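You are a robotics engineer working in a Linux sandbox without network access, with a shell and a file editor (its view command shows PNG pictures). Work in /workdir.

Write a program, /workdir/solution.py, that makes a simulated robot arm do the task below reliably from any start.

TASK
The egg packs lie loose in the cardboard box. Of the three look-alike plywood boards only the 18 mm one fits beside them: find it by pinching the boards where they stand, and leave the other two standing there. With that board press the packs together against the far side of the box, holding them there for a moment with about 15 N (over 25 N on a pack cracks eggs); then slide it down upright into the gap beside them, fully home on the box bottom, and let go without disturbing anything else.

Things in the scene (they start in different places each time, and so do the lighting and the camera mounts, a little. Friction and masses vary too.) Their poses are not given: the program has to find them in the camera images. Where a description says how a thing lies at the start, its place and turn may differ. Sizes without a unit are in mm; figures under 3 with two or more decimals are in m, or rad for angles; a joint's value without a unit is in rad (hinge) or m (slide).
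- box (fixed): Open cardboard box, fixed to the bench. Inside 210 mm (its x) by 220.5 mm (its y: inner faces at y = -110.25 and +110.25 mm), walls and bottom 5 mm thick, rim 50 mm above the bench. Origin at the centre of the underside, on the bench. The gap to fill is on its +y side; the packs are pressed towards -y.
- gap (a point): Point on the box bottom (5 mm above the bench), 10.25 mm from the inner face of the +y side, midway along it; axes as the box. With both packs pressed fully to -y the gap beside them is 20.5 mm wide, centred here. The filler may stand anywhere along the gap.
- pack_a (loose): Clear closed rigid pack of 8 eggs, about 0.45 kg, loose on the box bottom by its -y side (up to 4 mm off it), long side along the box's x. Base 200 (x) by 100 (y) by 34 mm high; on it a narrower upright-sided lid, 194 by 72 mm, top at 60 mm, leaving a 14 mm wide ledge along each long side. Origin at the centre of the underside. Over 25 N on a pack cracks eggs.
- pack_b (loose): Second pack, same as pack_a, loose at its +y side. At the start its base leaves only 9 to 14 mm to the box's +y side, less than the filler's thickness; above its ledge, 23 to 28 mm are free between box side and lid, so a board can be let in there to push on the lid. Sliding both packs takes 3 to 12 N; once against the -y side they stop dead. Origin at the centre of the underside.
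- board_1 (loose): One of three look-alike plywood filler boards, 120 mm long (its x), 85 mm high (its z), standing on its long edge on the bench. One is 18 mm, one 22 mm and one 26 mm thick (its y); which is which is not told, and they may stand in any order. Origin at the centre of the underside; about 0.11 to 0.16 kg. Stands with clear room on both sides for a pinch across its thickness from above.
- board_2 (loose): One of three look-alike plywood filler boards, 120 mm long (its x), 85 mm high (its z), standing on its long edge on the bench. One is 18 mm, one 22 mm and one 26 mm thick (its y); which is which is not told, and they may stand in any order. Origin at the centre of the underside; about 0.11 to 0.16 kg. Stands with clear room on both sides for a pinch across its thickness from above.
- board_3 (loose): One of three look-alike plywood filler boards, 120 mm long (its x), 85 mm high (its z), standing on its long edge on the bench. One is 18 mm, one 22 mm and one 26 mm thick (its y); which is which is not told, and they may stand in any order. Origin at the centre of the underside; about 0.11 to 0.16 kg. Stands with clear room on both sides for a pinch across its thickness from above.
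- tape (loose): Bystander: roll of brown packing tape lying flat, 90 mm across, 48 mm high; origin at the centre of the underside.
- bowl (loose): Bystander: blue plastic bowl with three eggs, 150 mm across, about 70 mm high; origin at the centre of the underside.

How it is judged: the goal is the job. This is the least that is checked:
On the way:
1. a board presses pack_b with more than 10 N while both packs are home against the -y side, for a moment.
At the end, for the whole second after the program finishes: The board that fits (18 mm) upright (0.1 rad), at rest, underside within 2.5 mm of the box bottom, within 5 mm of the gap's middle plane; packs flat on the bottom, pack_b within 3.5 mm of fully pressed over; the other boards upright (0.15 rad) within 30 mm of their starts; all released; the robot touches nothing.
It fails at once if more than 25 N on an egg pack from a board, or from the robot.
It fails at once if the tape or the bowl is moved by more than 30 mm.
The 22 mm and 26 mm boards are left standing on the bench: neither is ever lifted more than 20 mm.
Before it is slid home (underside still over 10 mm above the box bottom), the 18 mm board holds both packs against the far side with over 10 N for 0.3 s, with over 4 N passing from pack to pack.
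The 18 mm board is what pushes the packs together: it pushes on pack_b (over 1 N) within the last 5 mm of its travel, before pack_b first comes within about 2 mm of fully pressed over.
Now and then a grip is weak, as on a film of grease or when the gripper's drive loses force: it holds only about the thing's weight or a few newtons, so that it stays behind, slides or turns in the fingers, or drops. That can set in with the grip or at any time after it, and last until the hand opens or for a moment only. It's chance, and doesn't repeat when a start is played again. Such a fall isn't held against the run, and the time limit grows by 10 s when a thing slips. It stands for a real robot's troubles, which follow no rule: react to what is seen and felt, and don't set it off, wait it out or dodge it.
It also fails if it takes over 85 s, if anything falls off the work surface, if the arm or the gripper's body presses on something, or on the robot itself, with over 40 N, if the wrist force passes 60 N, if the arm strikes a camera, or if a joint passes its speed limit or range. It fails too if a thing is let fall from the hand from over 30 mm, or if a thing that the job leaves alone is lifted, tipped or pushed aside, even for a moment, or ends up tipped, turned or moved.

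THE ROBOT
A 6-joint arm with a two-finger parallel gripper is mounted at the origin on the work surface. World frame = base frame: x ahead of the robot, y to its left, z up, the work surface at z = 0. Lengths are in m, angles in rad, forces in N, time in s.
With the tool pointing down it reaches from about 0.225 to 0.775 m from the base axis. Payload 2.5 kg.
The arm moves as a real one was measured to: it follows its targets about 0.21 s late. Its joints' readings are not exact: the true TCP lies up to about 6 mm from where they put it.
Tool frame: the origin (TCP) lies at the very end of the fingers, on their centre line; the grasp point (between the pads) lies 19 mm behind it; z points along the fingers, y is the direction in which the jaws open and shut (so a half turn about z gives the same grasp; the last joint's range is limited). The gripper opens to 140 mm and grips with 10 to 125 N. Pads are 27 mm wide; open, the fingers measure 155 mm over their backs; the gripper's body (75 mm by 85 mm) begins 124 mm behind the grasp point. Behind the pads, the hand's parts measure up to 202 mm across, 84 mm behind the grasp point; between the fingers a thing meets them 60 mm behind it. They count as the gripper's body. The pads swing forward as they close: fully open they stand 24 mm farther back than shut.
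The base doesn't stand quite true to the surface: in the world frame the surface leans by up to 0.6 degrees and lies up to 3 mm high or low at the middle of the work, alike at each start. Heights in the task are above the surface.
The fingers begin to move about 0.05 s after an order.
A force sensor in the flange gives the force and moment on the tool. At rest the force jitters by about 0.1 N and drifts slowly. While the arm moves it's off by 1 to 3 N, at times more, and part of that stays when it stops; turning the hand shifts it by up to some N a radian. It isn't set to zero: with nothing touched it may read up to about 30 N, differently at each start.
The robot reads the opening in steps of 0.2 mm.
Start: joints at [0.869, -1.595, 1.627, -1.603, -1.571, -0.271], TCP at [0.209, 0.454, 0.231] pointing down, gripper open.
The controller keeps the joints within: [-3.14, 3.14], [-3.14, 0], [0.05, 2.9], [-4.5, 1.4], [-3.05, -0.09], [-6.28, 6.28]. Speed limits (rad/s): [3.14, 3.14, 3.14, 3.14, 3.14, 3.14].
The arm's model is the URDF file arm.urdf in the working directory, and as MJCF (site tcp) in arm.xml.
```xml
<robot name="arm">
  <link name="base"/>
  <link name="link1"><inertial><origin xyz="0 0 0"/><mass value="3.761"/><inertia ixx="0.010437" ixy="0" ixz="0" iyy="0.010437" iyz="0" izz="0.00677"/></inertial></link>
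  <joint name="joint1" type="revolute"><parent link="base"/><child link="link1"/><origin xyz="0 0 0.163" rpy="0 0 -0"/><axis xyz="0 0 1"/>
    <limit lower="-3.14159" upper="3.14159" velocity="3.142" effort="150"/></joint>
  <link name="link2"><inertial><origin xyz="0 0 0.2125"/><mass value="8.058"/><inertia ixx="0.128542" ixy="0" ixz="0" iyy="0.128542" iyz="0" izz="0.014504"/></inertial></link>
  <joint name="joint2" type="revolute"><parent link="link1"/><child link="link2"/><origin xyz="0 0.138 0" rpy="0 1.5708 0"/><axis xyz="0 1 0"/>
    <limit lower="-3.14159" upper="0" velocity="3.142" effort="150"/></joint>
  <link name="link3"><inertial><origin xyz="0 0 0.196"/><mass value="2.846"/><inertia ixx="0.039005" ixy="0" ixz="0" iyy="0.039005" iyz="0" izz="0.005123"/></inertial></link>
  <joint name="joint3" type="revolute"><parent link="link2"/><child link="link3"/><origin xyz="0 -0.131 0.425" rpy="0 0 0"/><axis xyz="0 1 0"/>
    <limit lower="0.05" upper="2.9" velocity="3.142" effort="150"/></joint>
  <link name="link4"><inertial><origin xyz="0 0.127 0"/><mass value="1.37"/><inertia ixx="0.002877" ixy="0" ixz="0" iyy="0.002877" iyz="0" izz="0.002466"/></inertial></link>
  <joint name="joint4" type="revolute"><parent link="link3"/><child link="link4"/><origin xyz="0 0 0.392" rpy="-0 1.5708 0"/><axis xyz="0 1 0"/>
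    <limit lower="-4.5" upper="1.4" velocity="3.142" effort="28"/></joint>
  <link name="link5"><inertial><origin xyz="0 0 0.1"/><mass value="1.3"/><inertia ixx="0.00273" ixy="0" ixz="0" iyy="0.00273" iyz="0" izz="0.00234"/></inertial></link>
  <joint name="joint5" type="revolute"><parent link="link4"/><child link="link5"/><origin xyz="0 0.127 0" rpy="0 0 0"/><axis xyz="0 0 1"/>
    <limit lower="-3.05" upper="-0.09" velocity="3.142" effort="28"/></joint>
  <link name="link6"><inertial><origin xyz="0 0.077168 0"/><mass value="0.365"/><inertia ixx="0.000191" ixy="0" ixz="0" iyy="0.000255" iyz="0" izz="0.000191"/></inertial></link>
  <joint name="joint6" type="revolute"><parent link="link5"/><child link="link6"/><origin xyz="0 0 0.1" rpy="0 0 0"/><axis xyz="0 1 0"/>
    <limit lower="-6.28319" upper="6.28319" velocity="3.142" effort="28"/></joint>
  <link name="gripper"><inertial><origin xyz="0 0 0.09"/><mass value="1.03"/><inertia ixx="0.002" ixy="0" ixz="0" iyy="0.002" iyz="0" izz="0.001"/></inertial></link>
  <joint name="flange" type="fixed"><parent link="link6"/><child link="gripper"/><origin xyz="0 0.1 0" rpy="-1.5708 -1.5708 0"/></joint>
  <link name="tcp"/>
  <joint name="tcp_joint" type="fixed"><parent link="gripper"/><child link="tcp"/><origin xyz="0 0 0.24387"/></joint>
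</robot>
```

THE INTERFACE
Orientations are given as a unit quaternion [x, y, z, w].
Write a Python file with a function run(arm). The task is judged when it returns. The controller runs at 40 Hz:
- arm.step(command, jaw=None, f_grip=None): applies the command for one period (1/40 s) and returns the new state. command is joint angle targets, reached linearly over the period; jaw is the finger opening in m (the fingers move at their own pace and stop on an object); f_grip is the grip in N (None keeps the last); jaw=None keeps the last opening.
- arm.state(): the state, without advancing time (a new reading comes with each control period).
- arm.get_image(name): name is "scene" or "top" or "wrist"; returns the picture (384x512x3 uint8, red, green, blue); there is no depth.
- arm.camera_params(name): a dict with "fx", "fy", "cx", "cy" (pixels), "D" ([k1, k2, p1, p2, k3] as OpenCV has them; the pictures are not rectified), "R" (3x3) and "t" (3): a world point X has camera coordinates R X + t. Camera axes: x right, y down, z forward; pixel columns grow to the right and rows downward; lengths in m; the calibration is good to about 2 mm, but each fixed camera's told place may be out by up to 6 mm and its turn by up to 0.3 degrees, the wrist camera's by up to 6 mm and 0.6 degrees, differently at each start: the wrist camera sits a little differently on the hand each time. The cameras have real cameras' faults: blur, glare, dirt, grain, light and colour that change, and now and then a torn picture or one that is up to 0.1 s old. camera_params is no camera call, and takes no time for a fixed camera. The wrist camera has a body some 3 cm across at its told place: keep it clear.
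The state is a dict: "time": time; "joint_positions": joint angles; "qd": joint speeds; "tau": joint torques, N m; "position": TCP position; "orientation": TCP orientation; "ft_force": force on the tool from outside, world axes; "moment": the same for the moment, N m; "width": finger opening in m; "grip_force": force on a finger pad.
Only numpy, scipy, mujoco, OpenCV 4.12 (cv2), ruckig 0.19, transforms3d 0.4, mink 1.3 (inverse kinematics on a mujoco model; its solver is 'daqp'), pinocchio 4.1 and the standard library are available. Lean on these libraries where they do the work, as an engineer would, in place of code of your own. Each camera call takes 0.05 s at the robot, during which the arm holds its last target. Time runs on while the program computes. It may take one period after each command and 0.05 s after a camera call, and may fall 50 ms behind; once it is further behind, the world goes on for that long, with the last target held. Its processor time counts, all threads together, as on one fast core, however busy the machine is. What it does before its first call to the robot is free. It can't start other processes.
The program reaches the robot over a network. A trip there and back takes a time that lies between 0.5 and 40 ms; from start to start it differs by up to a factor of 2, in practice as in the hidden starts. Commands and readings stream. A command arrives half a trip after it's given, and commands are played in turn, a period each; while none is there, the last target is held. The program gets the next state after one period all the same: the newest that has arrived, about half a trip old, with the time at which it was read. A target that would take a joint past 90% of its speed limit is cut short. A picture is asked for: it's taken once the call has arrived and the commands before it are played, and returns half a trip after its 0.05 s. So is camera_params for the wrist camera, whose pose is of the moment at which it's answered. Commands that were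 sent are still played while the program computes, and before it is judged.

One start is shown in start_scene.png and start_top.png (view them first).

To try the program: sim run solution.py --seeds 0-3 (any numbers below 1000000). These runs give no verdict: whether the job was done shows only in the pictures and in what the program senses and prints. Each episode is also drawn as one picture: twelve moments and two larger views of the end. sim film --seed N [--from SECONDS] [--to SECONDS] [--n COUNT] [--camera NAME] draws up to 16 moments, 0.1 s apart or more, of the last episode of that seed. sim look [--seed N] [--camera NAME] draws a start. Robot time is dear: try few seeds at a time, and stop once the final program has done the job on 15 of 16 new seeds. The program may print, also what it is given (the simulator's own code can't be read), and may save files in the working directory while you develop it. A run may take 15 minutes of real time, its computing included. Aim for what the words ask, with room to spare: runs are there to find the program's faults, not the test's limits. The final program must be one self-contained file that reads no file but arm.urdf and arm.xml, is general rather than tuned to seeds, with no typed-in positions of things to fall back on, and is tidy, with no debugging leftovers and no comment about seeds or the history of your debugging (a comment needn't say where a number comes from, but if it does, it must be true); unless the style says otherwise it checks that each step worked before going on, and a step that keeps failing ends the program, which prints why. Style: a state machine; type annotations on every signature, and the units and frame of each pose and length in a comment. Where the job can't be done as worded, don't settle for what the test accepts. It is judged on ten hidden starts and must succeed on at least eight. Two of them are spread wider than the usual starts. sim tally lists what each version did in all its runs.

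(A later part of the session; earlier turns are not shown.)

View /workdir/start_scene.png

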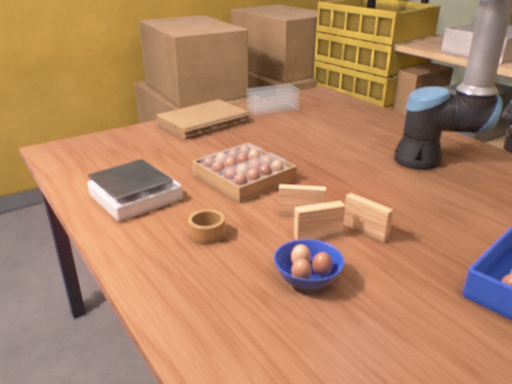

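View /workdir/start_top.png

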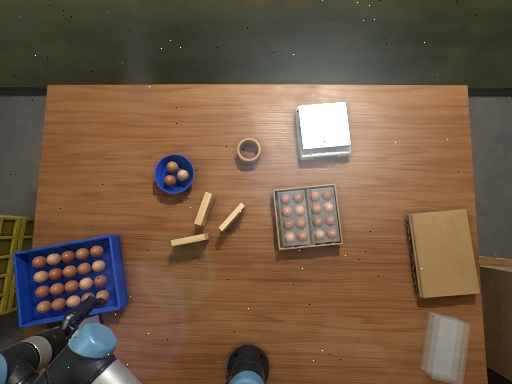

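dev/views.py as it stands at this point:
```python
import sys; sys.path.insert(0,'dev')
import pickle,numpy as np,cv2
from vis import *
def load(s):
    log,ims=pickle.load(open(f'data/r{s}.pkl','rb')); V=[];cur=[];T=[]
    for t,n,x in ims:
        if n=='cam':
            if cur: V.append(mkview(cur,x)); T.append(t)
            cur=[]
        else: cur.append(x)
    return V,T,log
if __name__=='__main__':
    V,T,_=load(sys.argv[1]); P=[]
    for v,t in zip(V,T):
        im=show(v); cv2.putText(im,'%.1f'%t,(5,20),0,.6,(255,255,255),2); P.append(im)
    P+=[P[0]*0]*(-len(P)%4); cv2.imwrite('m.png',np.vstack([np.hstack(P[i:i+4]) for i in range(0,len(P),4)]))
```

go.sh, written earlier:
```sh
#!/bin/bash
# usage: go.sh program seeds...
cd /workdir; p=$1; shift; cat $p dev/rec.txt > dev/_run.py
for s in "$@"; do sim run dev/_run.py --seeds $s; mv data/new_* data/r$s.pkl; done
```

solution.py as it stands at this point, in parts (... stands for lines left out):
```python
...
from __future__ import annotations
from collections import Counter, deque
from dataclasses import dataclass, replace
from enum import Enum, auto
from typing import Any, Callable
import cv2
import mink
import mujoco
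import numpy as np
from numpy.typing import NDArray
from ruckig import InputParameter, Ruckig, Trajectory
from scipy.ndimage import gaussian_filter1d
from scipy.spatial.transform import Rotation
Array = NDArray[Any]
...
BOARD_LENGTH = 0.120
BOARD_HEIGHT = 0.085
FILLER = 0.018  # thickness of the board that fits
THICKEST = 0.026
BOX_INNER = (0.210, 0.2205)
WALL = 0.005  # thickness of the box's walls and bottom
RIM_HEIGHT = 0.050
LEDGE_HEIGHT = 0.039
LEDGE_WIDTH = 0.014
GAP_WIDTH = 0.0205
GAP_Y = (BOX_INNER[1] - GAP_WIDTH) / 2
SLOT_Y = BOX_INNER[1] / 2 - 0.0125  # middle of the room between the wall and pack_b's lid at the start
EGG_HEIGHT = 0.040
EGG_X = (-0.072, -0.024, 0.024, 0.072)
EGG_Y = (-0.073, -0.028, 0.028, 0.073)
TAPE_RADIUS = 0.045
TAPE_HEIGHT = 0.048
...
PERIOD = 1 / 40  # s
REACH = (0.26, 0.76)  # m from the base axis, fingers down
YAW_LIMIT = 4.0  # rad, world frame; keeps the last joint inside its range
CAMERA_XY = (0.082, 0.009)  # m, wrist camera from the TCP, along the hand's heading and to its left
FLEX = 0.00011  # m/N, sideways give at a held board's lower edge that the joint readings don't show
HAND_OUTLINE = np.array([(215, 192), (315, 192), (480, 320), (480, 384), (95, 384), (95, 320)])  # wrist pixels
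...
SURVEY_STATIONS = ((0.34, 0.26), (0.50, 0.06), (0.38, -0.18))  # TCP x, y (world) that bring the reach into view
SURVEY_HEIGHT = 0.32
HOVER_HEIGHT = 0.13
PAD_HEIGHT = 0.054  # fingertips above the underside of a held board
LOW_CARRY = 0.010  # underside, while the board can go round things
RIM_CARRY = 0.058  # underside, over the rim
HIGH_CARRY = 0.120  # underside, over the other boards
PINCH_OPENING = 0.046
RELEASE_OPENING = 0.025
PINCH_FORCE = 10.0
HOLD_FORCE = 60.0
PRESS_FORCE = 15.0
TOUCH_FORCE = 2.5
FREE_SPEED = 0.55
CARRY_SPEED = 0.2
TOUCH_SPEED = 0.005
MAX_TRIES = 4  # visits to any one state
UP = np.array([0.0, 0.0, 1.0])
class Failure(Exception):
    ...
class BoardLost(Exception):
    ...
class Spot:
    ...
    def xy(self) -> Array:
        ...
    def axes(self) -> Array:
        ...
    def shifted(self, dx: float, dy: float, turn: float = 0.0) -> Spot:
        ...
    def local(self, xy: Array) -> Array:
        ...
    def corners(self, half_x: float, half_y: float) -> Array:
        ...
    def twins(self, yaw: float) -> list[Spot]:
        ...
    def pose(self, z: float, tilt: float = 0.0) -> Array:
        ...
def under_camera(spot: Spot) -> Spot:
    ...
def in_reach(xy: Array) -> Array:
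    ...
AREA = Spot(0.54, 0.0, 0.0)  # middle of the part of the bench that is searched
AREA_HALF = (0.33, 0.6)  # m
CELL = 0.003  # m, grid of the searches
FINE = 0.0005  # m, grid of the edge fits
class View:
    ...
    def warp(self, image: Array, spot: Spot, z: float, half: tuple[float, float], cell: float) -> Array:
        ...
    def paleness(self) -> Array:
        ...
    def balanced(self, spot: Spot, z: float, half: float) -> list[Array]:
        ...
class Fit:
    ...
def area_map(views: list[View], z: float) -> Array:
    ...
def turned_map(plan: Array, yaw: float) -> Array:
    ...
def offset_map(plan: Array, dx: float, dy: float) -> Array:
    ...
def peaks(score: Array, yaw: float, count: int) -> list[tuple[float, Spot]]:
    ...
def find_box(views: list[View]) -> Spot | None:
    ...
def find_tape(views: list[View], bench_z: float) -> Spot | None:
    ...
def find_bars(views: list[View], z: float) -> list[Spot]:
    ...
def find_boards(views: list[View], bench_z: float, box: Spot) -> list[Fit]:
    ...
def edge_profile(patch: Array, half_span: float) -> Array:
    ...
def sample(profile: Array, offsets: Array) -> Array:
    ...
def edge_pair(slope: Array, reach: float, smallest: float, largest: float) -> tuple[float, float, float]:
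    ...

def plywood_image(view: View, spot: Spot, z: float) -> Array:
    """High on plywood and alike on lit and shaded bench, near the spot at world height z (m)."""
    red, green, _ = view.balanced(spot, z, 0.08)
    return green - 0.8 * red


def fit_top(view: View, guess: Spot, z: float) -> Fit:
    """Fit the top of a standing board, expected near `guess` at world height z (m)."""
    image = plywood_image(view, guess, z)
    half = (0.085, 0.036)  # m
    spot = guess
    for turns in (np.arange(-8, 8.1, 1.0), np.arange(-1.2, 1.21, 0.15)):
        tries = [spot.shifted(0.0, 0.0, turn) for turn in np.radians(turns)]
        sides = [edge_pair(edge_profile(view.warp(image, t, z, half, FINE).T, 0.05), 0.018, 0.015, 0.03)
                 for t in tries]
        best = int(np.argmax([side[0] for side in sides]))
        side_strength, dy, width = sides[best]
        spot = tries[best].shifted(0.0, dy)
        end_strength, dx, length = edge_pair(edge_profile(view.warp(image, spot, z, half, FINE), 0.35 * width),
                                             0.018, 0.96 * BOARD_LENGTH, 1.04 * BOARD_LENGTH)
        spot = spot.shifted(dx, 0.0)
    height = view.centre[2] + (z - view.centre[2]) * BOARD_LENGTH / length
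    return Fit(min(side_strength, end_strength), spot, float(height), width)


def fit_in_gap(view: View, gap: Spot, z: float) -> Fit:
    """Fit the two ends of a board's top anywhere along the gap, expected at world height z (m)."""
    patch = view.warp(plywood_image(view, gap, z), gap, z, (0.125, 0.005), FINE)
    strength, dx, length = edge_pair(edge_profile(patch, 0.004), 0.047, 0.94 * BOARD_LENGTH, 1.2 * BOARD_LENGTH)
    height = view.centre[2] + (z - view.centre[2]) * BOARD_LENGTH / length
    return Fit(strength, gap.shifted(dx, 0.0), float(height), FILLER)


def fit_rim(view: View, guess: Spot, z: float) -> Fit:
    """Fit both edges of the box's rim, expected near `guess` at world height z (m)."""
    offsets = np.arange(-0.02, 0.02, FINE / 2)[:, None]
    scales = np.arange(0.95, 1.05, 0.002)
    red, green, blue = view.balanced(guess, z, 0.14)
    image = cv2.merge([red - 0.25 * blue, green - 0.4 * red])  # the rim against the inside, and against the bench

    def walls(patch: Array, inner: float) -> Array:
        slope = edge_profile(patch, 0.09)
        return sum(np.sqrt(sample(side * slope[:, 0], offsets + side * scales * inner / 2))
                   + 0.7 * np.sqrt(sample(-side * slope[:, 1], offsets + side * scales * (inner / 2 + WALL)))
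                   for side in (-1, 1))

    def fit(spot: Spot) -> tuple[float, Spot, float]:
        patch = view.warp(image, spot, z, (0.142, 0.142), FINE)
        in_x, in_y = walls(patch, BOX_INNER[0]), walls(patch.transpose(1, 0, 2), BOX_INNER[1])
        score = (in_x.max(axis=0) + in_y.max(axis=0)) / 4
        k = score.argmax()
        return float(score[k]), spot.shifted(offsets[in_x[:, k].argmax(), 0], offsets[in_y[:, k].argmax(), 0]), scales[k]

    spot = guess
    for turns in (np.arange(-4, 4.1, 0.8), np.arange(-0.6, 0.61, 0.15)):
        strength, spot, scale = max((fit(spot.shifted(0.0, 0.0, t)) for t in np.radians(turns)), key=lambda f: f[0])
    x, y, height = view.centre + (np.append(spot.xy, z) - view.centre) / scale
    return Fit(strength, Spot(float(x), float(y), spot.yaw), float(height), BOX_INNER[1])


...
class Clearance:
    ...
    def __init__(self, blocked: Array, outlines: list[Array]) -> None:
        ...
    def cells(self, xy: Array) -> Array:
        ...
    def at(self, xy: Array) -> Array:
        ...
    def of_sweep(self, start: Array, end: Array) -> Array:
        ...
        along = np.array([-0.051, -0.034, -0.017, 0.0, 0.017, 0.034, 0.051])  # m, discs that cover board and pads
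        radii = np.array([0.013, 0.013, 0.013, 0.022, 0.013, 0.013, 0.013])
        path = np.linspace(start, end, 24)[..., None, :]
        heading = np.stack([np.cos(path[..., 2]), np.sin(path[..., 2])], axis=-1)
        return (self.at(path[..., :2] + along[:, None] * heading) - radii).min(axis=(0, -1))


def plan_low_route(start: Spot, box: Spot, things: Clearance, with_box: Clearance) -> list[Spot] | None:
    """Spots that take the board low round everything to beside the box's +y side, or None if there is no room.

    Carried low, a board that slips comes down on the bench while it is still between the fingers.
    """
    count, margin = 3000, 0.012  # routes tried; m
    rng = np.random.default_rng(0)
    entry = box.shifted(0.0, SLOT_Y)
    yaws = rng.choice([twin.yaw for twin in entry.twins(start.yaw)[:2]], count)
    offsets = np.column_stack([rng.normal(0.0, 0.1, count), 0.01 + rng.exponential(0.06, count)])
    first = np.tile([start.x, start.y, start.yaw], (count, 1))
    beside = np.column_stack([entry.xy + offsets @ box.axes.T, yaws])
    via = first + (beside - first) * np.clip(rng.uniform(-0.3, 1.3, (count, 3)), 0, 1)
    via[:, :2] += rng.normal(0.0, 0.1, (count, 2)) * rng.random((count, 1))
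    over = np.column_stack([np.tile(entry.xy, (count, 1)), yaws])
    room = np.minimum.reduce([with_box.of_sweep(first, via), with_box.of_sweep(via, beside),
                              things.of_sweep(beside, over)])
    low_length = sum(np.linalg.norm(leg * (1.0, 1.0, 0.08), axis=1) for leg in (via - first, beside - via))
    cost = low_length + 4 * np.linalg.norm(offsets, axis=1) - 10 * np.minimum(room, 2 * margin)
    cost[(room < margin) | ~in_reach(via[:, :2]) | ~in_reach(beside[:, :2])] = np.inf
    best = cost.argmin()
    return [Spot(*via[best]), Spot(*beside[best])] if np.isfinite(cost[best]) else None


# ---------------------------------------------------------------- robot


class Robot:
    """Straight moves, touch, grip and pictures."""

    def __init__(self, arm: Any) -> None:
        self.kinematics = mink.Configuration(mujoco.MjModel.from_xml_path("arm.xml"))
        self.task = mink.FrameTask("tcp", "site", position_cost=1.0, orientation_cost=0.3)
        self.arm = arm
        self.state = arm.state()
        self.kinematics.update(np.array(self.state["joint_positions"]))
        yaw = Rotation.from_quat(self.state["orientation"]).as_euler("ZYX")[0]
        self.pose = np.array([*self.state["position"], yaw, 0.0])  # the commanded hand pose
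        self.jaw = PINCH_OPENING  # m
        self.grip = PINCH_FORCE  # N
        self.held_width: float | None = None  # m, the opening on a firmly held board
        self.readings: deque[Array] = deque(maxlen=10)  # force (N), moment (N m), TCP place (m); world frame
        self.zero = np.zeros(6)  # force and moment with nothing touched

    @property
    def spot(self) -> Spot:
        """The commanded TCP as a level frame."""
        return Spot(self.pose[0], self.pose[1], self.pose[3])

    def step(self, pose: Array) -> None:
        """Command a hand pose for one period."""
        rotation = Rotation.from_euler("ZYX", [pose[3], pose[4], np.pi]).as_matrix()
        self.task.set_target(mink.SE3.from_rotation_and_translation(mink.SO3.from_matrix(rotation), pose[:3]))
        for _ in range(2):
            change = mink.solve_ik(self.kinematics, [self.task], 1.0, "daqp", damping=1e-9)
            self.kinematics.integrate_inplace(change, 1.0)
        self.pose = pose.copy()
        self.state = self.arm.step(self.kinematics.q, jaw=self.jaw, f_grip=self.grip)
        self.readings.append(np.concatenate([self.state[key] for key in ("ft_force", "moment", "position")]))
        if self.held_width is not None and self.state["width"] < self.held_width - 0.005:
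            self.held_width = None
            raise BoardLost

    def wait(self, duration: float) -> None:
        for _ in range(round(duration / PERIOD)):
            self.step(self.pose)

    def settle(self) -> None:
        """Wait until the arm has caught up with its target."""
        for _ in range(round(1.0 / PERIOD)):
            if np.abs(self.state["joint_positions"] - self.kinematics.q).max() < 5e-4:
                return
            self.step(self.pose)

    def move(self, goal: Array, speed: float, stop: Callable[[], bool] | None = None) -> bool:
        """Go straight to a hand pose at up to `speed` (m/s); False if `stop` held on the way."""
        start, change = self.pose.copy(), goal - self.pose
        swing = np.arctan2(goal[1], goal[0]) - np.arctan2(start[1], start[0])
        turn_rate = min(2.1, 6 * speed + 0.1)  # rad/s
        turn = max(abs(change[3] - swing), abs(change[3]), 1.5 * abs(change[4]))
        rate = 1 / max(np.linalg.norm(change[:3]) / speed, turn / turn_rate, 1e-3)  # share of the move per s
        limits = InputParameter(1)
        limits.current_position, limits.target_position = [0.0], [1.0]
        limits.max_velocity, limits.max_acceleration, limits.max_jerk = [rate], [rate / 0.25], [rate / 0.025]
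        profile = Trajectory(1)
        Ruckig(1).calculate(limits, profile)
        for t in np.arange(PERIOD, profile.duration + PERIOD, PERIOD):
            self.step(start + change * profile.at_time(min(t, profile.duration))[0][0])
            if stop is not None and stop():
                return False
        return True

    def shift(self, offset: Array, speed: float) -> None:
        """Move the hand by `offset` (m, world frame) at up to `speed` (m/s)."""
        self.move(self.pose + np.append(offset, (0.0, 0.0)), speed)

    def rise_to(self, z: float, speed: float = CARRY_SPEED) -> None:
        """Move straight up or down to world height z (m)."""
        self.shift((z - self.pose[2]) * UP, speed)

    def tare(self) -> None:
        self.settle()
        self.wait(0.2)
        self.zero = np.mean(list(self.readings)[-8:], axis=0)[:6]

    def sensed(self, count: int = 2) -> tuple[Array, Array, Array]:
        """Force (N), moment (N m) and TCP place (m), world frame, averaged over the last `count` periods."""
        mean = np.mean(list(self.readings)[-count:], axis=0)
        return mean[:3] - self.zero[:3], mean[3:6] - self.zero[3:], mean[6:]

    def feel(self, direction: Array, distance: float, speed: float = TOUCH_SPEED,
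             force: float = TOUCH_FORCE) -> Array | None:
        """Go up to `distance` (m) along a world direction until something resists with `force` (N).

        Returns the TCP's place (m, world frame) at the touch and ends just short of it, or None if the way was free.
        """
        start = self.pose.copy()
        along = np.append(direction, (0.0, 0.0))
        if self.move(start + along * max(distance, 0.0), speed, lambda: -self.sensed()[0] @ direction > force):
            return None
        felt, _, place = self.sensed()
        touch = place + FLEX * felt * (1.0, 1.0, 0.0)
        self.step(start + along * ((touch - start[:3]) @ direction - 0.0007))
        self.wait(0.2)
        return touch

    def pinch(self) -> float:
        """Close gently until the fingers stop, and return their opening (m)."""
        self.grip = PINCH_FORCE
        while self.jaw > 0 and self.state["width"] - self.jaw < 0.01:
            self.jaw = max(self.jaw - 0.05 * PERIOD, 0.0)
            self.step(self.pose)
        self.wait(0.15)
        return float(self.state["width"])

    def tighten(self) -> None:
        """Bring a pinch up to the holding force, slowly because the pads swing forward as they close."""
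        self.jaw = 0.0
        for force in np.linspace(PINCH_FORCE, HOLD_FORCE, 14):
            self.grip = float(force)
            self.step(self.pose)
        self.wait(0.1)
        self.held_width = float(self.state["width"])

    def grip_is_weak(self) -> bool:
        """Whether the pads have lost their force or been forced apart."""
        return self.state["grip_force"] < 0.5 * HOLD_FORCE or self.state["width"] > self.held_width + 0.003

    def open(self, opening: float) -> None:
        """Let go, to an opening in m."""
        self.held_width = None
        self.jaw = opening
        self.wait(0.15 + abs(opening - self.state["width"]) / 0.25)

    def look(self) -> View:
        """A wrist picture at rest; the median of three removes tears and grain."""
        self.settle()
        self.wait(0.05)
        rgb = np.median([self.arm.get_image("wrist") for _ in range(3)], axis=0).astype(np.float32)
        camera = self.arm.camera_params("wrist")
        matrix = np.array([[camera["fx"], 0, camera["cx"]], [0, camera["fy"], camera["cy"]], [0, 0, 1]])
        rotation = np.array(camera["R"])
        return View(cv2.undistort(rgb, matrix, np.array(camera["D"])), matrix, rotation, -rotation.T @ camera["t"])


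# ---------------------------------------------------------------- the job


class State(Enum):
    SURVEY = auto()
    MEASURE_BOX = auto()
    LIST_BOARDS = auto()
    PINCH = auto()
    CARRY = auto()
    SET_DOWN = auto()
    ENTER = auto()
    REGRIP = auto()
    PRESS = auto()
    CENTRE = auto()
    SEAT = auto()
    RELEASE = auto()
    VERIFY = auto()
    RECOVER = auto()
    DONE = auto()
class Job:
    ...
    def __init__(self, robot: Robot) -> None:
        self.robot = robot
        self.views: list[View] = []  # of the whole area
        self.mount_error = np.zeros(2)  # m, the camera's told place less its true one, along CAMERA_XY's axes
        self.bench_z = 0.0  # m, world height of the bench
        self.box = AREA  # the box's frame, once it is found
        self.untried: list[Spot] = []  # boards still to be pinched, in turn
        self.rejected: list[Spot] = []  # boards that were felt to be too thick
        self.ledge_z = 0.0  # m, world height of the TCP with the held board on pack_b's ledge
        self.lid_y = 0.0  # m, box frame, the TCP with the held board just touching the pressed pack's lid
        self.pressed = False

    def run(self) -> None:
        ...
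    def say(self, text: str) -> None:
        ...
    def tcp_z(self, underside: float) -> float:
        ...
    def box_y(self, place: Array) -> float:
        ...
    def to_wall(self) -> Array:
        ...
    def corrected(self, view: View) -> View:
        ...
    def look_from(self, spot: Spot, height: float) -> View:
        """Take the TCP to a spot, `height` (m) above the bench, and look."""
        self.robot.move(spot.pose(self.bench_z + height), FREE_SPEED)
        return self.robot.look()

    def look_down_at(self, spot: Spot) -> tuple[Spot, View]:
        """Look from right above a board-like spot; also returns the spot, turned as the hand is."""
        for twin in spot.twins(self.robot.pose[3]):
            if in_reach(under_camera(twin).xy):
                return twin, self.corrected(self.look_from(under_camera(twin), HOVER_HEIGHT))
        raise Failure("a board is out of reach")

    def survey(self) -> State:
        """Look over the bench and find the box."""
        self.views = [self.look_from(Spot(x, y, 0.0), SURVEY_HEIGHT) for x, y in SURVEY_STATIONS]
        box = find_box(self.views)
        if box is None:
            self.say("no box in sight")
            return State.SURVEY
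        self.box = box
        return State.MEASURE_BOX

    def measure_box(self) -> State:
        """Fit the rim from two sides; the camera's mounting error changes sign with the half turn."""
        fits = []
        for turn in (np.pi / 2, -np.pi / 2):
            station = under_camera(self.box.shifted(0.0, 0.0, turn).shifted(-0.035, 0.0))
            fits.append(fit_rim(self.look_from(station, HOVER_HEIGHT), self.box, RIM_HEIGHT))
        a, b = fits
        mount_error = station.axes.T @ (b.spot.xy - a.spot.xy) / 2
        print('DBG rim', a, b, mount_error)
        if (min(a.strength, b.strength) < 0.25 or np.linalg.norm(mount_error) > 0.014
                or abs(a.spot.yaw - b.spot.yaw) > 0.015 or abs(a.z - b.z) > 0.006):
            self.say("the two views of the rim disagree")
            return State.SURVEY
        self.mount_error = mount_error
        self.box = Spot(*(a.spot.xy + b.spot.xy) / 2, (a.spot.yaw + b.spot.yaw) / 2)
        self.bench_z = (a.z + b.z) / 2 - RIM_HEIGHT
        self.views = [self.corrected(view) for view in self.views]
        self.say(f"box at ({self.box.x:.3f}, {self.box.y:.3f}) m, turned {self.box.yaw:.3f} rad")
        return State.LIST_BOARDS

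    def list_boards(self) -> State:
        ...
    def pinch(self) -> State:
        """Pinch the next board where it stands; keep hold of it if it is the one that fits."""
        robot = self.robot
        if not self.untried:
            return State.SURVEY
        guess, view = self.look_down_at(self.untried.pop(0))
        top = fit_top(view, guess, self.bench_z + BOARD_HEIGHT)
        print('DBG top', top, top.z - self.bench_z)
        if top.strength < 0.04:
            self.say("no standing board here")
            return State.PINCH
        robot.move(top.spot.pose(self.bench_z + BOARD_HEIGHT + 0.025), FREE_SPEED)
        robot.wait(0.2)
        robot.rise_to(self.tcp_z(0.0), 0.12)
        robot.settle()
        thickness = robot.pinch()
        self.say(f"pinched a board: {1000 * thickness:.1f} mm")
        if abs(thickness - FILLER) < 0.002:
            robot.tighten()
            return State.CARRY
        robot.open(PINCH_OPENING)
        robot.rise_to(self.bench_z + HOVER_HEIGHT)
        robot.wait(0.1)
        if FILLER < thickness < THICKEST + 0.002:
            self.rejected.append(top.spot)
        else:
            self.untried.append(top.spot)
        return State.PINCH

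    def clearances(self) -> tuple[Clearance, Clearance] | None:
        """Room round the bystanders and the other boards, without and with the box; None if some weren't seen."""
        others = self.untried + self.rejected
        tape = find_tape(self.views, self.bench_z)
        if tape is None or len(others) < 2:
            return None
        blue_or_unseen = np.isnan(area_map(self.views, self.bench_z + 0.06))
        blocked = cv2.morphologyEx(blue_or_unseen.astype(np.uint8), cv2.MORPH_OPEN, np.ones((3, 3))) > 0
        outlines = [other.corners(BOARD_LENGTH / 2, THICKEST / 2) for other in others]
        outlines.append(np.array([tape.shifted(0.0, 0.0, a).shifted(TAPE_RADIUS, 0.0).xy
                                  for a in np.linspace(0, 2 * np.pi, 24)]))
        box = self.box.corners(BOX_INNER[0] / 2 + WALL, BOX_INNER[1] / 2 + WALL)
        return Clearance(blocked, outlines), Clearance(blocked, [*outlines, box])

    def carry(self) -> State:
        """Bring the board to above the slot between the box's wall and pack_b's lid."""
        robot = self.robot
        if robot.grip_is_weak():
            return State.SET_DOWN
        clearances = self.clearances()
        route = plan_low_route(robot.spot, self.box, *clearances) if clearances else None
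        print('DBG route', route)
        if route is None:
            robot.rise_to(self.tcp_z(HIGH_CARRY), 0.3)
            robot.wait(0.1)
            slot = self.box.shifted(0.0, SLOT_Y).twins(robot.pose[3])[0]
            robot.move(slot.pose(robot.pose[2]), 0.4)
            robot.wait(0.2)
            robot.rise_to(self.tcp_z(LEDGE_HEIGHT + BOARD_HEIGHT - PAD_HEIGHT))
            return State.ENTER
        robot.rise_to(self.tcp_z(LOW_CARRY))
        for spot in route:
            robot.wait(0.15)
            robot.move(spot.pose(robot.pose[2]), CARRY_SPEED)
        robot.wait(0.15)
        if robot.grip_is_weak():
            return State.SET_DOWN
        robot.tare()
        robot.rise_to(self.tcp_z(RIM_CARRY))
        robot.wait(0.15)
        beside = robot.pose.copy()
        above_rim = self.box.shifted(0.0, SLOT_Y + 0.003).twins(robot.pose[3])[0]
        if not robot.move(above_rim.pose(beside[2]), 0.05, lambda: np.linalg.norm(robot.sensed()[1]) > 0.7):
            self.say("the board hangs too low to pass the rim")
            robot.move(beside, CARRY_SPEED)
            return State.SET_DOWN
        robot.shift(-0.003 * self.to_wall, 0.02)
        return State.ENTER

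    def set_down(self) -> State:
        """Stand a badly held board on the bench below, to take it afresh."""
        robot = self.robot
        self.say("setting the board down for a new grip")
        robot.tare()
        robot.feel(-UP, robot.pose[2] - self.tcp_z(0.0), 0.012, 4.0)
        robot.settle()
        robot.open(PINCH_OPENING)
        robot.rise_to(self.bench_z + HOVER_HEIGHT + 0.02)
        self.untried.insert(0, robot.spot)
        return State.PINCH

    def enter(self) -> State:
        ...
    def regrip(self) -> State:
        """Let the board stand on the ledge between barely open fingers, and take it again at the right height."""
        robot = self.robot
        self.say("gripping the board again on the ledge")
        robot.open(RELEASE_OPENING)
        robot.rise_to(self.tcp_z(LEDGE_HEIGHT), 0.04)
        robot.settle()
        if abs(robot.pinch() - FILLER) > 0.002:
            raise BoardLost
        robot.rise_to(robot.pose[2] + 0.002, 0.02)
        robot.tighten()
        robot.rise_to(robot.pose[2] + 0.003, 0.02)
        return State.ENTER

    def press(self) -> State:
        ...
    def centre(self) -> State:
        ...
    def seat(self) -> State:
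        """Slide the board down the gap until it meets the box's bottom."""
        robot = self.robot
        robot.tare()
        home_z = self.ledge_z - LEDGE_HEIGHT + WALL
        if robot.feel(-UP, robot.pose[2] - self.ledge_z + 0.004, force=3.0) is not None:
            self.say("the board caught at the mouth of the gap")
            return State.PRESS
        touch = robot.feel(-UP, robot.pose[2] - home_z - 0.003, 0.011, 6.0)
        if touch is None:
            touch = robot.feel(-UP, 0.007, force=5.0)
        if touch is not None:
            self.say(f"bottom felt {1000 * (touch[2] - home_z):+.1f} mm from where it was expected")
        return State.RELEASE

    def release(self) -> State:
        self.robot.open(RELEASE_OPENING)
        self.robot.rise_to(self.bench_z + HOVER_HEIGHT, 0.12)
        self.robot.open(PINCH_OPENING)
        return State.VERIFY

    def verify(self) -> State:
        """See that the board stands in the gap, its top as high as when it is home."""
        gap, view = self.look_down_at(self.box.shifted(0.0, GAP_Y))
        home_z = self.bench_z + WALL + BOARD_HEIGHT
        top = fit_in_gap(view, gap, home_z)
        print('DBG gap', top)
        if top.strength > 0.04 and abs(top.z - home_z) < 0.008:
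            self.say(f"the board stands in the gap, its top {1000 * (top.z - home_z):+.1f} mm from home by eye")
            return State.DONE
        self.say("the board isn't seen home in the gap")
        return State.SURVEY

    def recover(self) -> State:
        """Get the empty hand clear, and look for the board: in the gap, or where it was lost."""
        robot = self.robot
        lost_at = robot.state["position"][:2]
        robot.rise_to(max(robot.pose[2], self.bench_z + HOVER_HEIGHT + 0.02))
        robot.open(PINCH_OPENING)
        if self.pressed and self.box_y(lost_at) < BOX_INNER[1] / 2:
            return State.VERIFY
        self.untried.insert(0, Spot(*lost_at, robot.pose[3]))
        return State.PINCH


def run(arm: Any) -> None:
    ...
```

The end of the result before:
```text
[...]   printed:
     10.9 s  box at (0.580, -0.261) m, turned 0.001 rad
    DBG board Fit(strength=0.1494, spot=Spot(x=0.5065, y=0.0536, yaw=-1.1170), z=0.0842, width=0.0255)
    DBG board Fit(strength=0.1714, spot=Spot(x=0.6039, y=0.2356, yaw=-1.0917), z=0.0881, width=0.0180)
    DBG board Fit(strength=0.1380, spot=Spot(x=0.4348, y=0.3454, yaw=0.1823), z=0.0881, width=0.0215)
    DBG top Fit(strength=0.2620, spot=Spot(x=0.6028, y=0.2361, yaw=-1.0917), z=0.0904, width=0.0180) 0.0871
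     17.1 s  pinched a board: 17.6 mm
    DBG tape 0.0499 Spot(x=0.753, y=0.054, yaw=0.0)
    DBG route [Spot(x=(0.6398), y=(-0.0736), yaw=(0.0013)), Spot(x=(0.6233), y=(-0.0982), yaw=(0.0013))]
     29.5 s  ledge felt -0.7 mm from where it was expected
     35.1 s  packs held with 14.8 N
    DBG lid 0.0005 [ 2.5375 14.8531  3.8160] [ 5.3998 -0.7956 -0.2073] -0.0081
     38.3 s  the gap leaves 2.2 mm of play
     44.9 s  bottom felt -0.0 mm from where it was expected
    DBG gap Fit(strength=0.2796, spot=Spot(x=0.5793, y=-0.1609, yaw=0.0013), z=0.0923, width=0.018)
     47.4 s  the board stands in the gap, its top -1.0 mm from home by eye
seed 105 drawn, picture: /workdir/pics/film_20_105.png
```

```bash
cd /workdir; sim tally | tail -2; python -c "
import sys; sys.path.insert(0,'dev')
from views import *
A=[]
for s,i in ((101,6),(102,6),(102,5),(103,6)):
    A.append(show(load(s)[0][i],4)[60*4:230*4,200*4:320*4])
cv2.imwrite('m.png',np.hstack(A))"
```

View /workdir/m.png

```text
version 5, dev/_run.py: 6 runs, on seeds 100-105; peak wrist force 17 N, highest fall 0 mm, largest shift of a thing to be left alone 0 mm
The program as it stands hasn't run.
```

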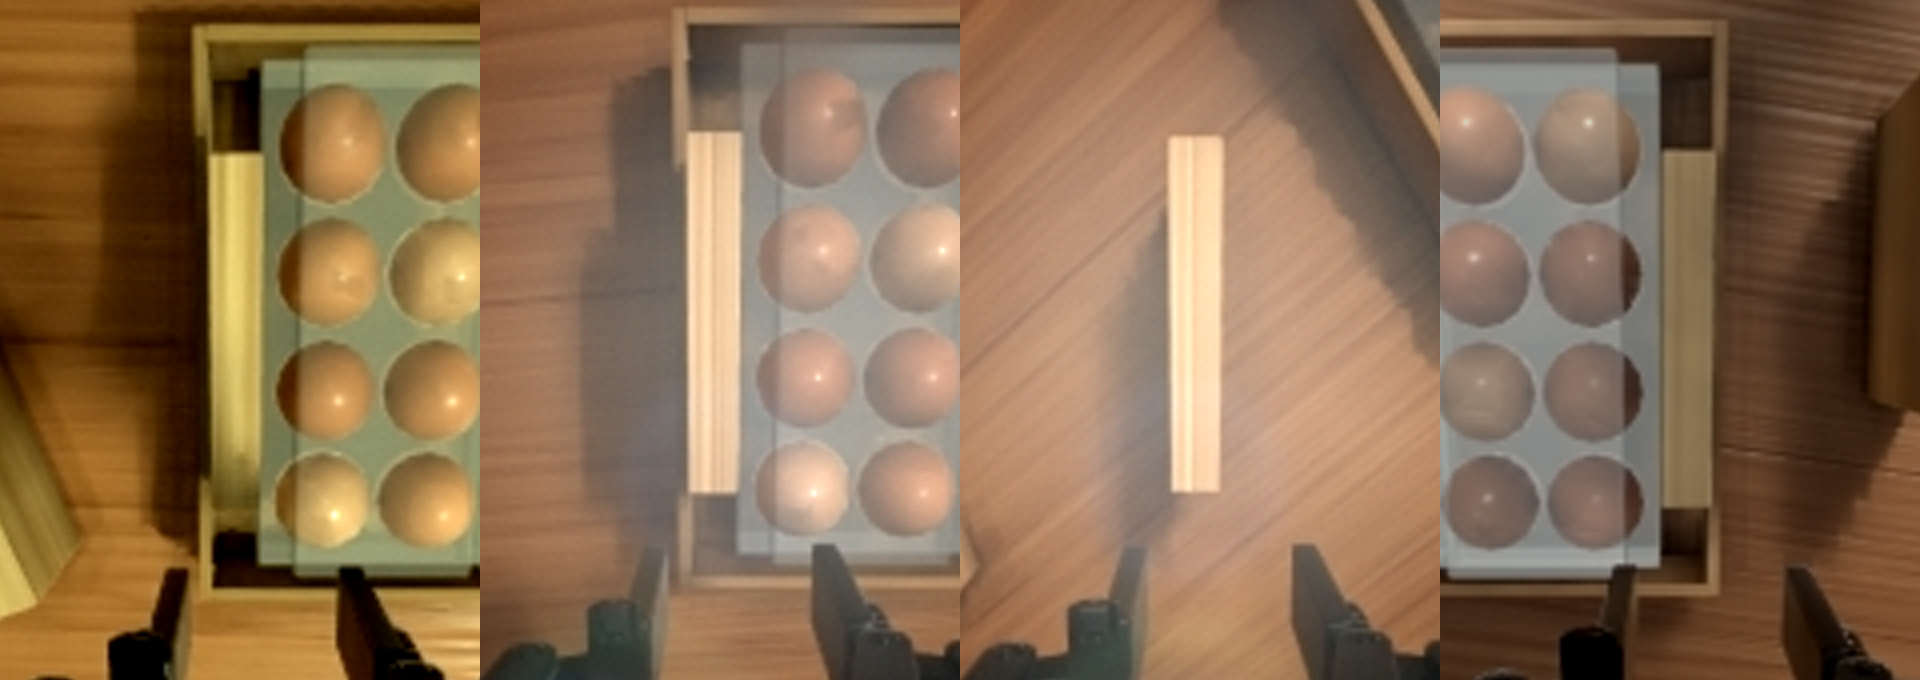

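```bash
cd /workdir; python - <<'E'
s=open('solution.py').read()
def rep(a,b):
    global s
    assert s.count(a)==1,(s.count(a),a); s=s.replace(a,b)
rep('''def fit_top(view: View, guess: Spot, z: float) -> Fit:
    """Fit the top of a standing board, expected near `guess` at world height z (m)."""
    image = plywood_image(view, guess, z)
    half = (0.085, 0.036)  # m
''','''def fit_top(view: View, guess: Spot, z: float, reach: float = 0.018) -> Fit:
    """Fit the top of a standing board at world height z (m), up to `reach` (m) along its length from `guess`."""
    image = plywood_image(view, guess, z)
    half = (0.067 + reach, 0.036)  # m
''')
rep("0.018, 0.96 * BOARD_LENGTH, 1.04","reach, 0.96 * BOARD_LENGTH, 1.04")
rep('''def fit_rim(''','''def far_end_contrast(view: View, hand: Spot, z: float) -> Array:
    """Colour contrast (per mm, FINE apart) along a held board's top, at world height z (m), about its far end.

    The camera sees that end at a slant, so it shifts whether the board slides down, along, or turns.
    """
    patch = view.warp(np.log(view.rgb + 6), hand.shifted(-BOARD_LENGTH / 2, 0.0), z, (0.014, 0.005), FINE)
    red, green, _ = edge_profile(patch, 0.004).T
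    return np.hypot(green, 3 * (green - red))


def fit_rim(''')
rep('''        self.pressed = False

''','''        self.box_measured = False
        self.pressed = False
        self.bottom_felt = False
        self.alarms = 0  # slips reported by the camera

''')
rep('''        self.views = [self.look_from(Spot(x, y, 0.0), SURVEY_HEIGHT) for x, y in SURVEY_STATIONS]
        box''','''        self.views = [self.look_from(Spot(x, y, 0.0), SURVEY_HEIGHT) for x, y in SURVEY_STATIONS]
        if self.box_measured:
            return State.LIST_BOARDS
        box''')
rep('''        self.views = [self.corrected(view) for view in self.views]
''','''        self.views = [self.corrected(view) for view in self.views]
        self.box_measured = True
''')
rep("return self.robot.look()","return self.corrected(self.robot.look())")
rep("self.corrected(self.look_from(under_camera(twin), HOVER_HEIGHT))","self.look_from(under_camera(twin), HOVER_HEIGHT)")
rep("top = fit_top(view, guess, self.bench_z + BOARD_HEIGHT)","top = fit_top(view, guess, self.bench_z + BOARD_HEIGHT, reach=0.08)")
rep('''            robot.tighten()
            return State.CARRY''','''            self.rejected += self.untried
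            self.untried = []
            robot.tighten()
            return State.CARRY''')
rep("# boards that were felt to be too thick","# boards known to be too thick")
rep('''        others = self.untried + self.rejected
''','')
rep("len(others) < 2","len(self.rejected) < 2"); rep("THICKEST / 2) for other in others]","THICKEST / 2) for other in self.rejected]")
a=s.index("    def carry(self)"); b=s.index("    def set_down(")
s=s[:a]+'''    def held_contrast(self) -> Array:
        robot = self.robot
        return far_end_contrast(self.corrected(robot.look()), robot.spot, robot.pose[2] + BOARD_HEIGHT - PAD_HEIGHT)

    def has_slipped(self) -> bool:
        """Whether the grip feels weak, or the board's far end has left its place in the picture."""
        if self.robot.grip_is_weak():
            return True
        contrast = self.held_contrast()
        print('DBG held', contrast[self.end_index - 4:self.end_index + 5].max(), contrast.argmax(), contrast.max(), self.end_index)
        if self.alarms >= 2 or contrast[self.end_index - 4:self.end_index + 5].max() > 0.05:
            return False
        self.alarms += 1
        return True

    def lift(self) -> State:
        """Lift the board just off the bench, and see that it came along."""
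        c = self.held_contrast()
        self.end_index = 8 + int(c[8:-8].argmax())
        print('DBG ref', c[self.end_index])
        self.robot.rise_to(self.tcp_z(LOW_CARRY))
        if self.has_slipped():
            return State.SET_DOWN
        clearances = self.clearances()
        self.route = plan_low_route(self.robot.spot, self.box, *clearances) if clearances else []
        print('DBG route', self.route)
        return State.CARRY_LOW if self.route else State.CARRY_HIGH

    def carry_low(self) -> State:
        """Bring the board round the other things to the box's side."""
        robot = self.robot
        robot.tare()
        for spot in self.route:
            if not robot.move(spot.pose(robot.pose[2]), CARRY_SPEED, lambda: robot.sensed(4)[0][2] > 6.0):
                return State.SET_DOWN
            robot.wait(0.15)
        return State.SET_DOWN if self.has_slipped() else State.CROSS_RIM

    def cross_rim(self) -> State:
        """Raise the board over the rim, to above the slot between the box's wall and pack_b's lid."""
        robot = self.robot
        robot.tare()
        robot.rise_to(self.tcp_z(RIM_CARRY))
        robot.wait(0.15)
        beside = robot.pose.copy()
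        way = np.append(self.box.shifted(0.0, SLOT_Y + 0.003).xy - beside[:2], 0.0)
        distance = float(np.linalg.norm(way))
        if robot.feel(way / distance, distance, 0.04, 4.0) is not None:
            self.say("the board hangs too low to pass the rim")
            robot.move(beside, CARRY_SPEED)
            return State.SET_DOWN
        robot.shift(-0.003 * self.to_wall, 0.02)
        return State.ENTER

    def carry_high(self) -> State:
        """Bring the board over everything to above the slot, for want of a way round."""
        robot = self.robot
        robot.rise_to(self.tcp_z(HIGH_CARRY), 0.3)
        robot.wait(0.1)
        slot = self.box.shifted(0.0, SLOT_Y).twins(robot.pose[3])[0]
        robot.move(slot.pose(robot.pose[2]), 0.4)
        robot.wait(0.2)
        robot.rise_to(self.tcp_z(LEDGE_HEIGHT + BOARD_HEIGHT - PAD_HEIGHT))
        return State.ENTER

'''+s[b:]
rep("            return State.CARRY\n","            return State.LIFT\n")
rep("    CARRY = auto()\n","    LIFT = auto()\n    CARRY_LOW = auto()\n    CROSS_RIM = auto()\n    CARRY_HIGH = auto()\n")
rep("with_box: Clearance) -> list[Spot] | None:","with_box: Clearance) -> list[Spot]:")
rep("+y side, or None if there is no room","+y side; none if there is no room")
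rep("np.isfinite(cost[best]) else None","np.isfinite(cost[best]) else []")
rep('''        self.ledge_z = 0.0''','''        self.route: list[Spot] = []
        self.end_index = 0  # where far_end_contrast peaked when the board was taken
        self.ledge_z = 0.0''')
rep('''"setting the board down for a new grip"''','''"the board has slipped: setting it down for a new grip"''')
rep('''        if touch is not None:
            self.say(f"bottom felt''','''        if touch is not None:
            self.bottom_felt = abs(touch[2] - home_z) < 0.002
            self.say(f"bottom felt''')
a=s.index("    def verify(self)"); b=s.index("    def recover(")
s=s[:a]+'''    def verify(self) -> State:
        """See that the board stands home in the gap, from the other side too if a shadow hides an end."""
        home_z = self.bench_z + WALL + BOARD_HEIGHT
        for gap in self.box.shifted(0.0, GAP_Y).twins(self.robot.pose[3])[:2]:
            if not in_reach(under_camera(gap).xy):
                continue
            top = fit_in_gap(self.look_from(under_camera(gap), HOVER_HEIGHT), gap, home_z)
            print('DBG gap', top)
            if top.strength > 0.04 and abs(top.z - home_z) < 0.008:
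                self.say(f"the board stands in the gap, its top {1000 * (top.z - home_z):+.1f} mm from home by eye")
                return State.DONE
        if self.bottom_felt:
            self.say("the board was felt home, but the camera could not confirm it")
            return State.DONE
        self.say("the board isn't in the gap")
        return State.SURVEY

'''+s[b:]
open('solution.py','w').write(s)
E
cat > dev/inject.txt <<'E'

# test only: loosen the jaws at a chosen moment, reporting a normal grip as a greased pad would
class _Inj:
    def __init__(s,arm): s.a=arm; s.left=None; s.wait=None; s.todo=list(PLAN); s.gone=0; s.last=None
    def __getattr__(s,n): return getattr(s.a,n)
    def step(s,q,jaw=None,f_grip=None):
        if s.todo and s.wait is None and s.left is None and _cur[0]==s.todo[0][0]: s.wait=round(s.todo[0][1]*40)
        if s.wait is not None:
            s.wait-=1
            if s.wait<0: _,_,s.left,s.jaw=s.todo.pop(0); s.wait=None; s.gone=0; s.z0=None; print('INJECT at',s.last['time'])
        if s.left is not None:
            s.left-=1
            if s.left<0 or jaw>0.02 or s.gone>3: s.left=None; print('INJECT over',s.last['time'],s.gone)
        if s.left is None:
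            st=s.a.step(q,jaw=jaw,f_grip=f_grip); s.last=st; return st
        st=dict(s.a.step(q,jaw=s.jaw,f_grip=f_grip))
        s.gone=s.gone+1 if st['grip_force']<0.02 and s.jaw<0.018 else 0
        st['real']=(st['width'],st['grip_force']); st['width']=s.last['width']; st['grip_force']=s.last['grip_force']; s.last=st
        return st
_cur=[None]
for _st in State:
    if hasattr(Job,_st.name.lower()):
        def _w(f,n):
            def g(self): _cur[0]=n; print('   >',n,'%.1f'%self.robot.state['time']); return f(self)
            return g
        setattr(Job,_st.name.lower(),_w(getattr(Job,_st.name.lower()),_st.name))
_run0=run
def run(arm): _run0(_Inj(arm))
E
cat > dev/inj.sh <<'E'
#!/bin/bash
cd /workdir; (cat solution.py; echo "PLAN=$2"; cat dev/inject.txt) > dev/_inj.py; dev/go.sh dev/_inj.py $1 | grep -v -e "DBG rim" -e "^1 run" -e "DBG tape" -e "DBG lid"| sed -e 's/np.float64//g' -E -e 's/([0-9]\.[0-9]{4})[0-9]+/\1/g'
E
chmod +x dev/inj.sh
dev/inj.sh 101 '[("LIFT",0.0,22,0.0185),("ENTER",0.3,12,0.0185)]'; dev/inj.sh 104 '[("CARRY_LOW",0.6,45,0.0185),("CENTRE",1.6,400,0.0185)]'
```

```text
seed 101: ran (74.1 s, 1.52 s of it while the program computed)
  peaks (forces smoothed over 0.04 s; joint_speed as a share of its limit): {'wrist_N': 15.98, 'joint_speed': 0.68}
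  printed:
       > SURVEY 0.0
       > MEASURE_BOX 5.0
     10.6 s  box at (0.572, -0.234) m, turned 0.032 rad
       > LIST_BOARDS 10.6
    DBG board Fit(strength=0.1284, spot=Spot(x=0.6219, y=0.1367, yaw=-1.4582), z=0.0887, width=0.0220)
    DBG board Fit(strength=0.1010, spot=Spot(x=0.5163, y=-0.0257, yaw=0.3918), z=0.0868, width=0.0255)
    DBG board Fit(strength=0.0801, spot=Spot(x=0.4252, y=0.1748, yaw=1.1047), z=0.0848, width=0.0175)
       > PINCH 10.6
    DBG top Fit(strength=0.1106, spot=Spot(x=0.4232, y=0.1791, yaw=-2.0341), z=0.0865, width=0.017) 0.0826
     16.6 s  pinched a board: 17.6 mm
       > LIFT 17.1
    INJECT at 17.0667
    DBG ref 0.5509
    INJECT over 17.8833 0
    DBG held 0.0235 43 0.5488 29
       > SET_DOWN 18.2
     18.2 s  the board has slipped: setting it down for a new grip
       > PINCH 20.6
    DBG top Fit(strength=0.1279, spot=Spot(x=0.4222, y=0.1793, yaw=-2.0245), z=0.0887, width=0.0175) 0.0848
     24.9 s  pinched a board: 17.6 mm
       > LIFT 25.4
    DBG ref 0.6539
       > SET_DOWN 26.0
     26.0 s  the board has slipped: setting it down for a new grip
       > PINCH 29.2
    DBG top Fit(strength=0.1291, spot=Spot(x=0.4213, y=0.1798, yaw=-2.0149), z=0.0865, width=0.0175) 0.0826
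     33.5 s  pinched a board: 17.6 mm
       > LIFT 34.0
    DBG ref 0.5401
    DBG held 0.5516 30 0.5516 29
    DBG route [Spot(x=(0.3705), y=(-0.0488), yaw=(-0.6465)), Spot(x=(0.4053), y=(-0.0908), yaw=(0.0318))]
       > CARRY_LOW 35.1
    DBG held 0.4207 29 0.4207 29
       > CROSS_RIM 39.3
       > ENTER 45.6
    INJECT at 45.9083
    INJECT over 46.2083 0
     46.5 s  ledge felt +19.0 mm from where it was expected
       > REGRIP 46.5
     46.5 s  gripping the board again on the ledge
       > ENTER 49.8
     51.8 s  ledge felt +0.4 mm from where it was expected
       > PRESS 51.8
     57.2 s  packs held with 15.3 N
       > CENTRE 57.2
     60.5 s  the gap leaves 2.3 mm of play
       > SEAT 60.8
     67.1 s  bottom felt -0.1 mm from where it was expected
       > RELEASE 67.1
       > VERIFY 68.4
    DBG gap Fit(strength=0.1078, spot=Spot(x=0.5632, y=-0.1347, yaw=0.0318), z=0.1075, width=0.018)
    DBG gap Fit(strength=0.2242, spot=Spot(x=0.5662, y=-0.1346, yaw=-3.1097), z=0.0929, width=0.018)
     72.4 s  the board stands in the gap, its top -1.0 mm from home by eye
seed 101 drawn, picture: /workdir/pics/film_21_101.png
seed 104: ran (62.55 s, 1.66 s of it while the program computed)
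  peaks (forces smoothed over 0.04 s; joint_speed as a share of its limit): {'wrist_N': 16.12, 'joint_speed': 0.67}
  printed:
       > SURVEY 0.0
       > MEASURE_BOX 5.0
     10.6 s  box at (0.477, -0.262) m, turned -0.159 rad
       > LIST_BOARDS 10.6
    DBG board Fit(strength=0.1868, spot=Spot(x=0.5699, y=0.2034, yaw=-0.2111), z=0.0846, width=0.0175)
    DBG board Fit(strength=0.1087, spot=Spot(x=0.4836, y=0.3325, yaw=-0.0575), z=0.0797, width=0.0260)
    DBG board Fit(strength=0.1213, spot=Spot(x=0.5135, y=0.0255, yaw=0.6230), z=0.0875, width=0.0215)
    DBG board Fit(strength=0.0305, spot=Spot(x=0.3296, y=0.5516, yaw=-0.6798), z=0.0717, width=0.0285)
       > PINCH 10.6
    DBG top Fit(strength=0.2617, spot=Spot(x=0.5665, y=0.2088, yaw=-0.2234), z=0.0898, width=0.0180) 0.0871
     16.6 s  pinched a board: 17.6 mm
       > LIFT 17.1
    DBG ref 0.3869
    DBG held 0.3940 26 0.3940 25
    DBG route [Spot(x=(0.6766), y=(0.1100), yaw=(-1.9007)), Spot(x=(0.5306), y=(-0.0635), yaw=(-3.3004))]
       > CARRY_LOW 18.2
    INJECT at 19.15
    INJECT over 20.275 0
       > SET_DOWN 20.6
     20.6 s  the board has slipped: setting it down for a new grip
       > PINCH 23.6
    DBG top Fit(strength=0.2665, spot=Spot(x=0.6778, y=0.1156, yaw=-1.8904), z=0.0898, width=0.0180) 0.0871
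     27.8 s  pinched a board: 17.6 mm
       > LIFT 28.3
    DBG ref 2.4224
    DBG held 2.2765 23 2.2765 22
    DBG route [Spot(x=(0.5176), y=(-0.0698), yaw=(-3.0252)), Spot(x=(0.5204), y=(-0.1129), yaw=(-3.3004))]
       > CARRY_LOW 29.4
    DBG held 0.4010 23 0.4010 22
       > CROSS_RIM 32.9
       > ENTER 36.4
     41.7 s  ledge felt -2.5 mm from where it was expected
       > PRESS 41.7
     47.0 s  packs held with 15.6 N
       > CENTRE 47.0
    INJECT at 48.65
     51.0 s  no wall felt
       > ENTER 52.3
     54.4 s  ledge felt -3.6 mm from where it was expected
       > PRESS 54.4
     57.8 s  the board gives way in the fingers
    INJECT over 58.65 0
     58.8 s  the board has left the fingers
       > RECOVER 58.8
       > VERIFY 59.8
    DBG gap Fit(strength=0.2803, spot=Spot(x=0.4833, y=-0.1615, yaw=-3.3004), z=0.0917, width=0.018)
     60.9 s  the board stands in the gap, its top -1.0 mm from home by eye
seed 104 drawn, picture: /workdir/pics/film_22_104.png
```

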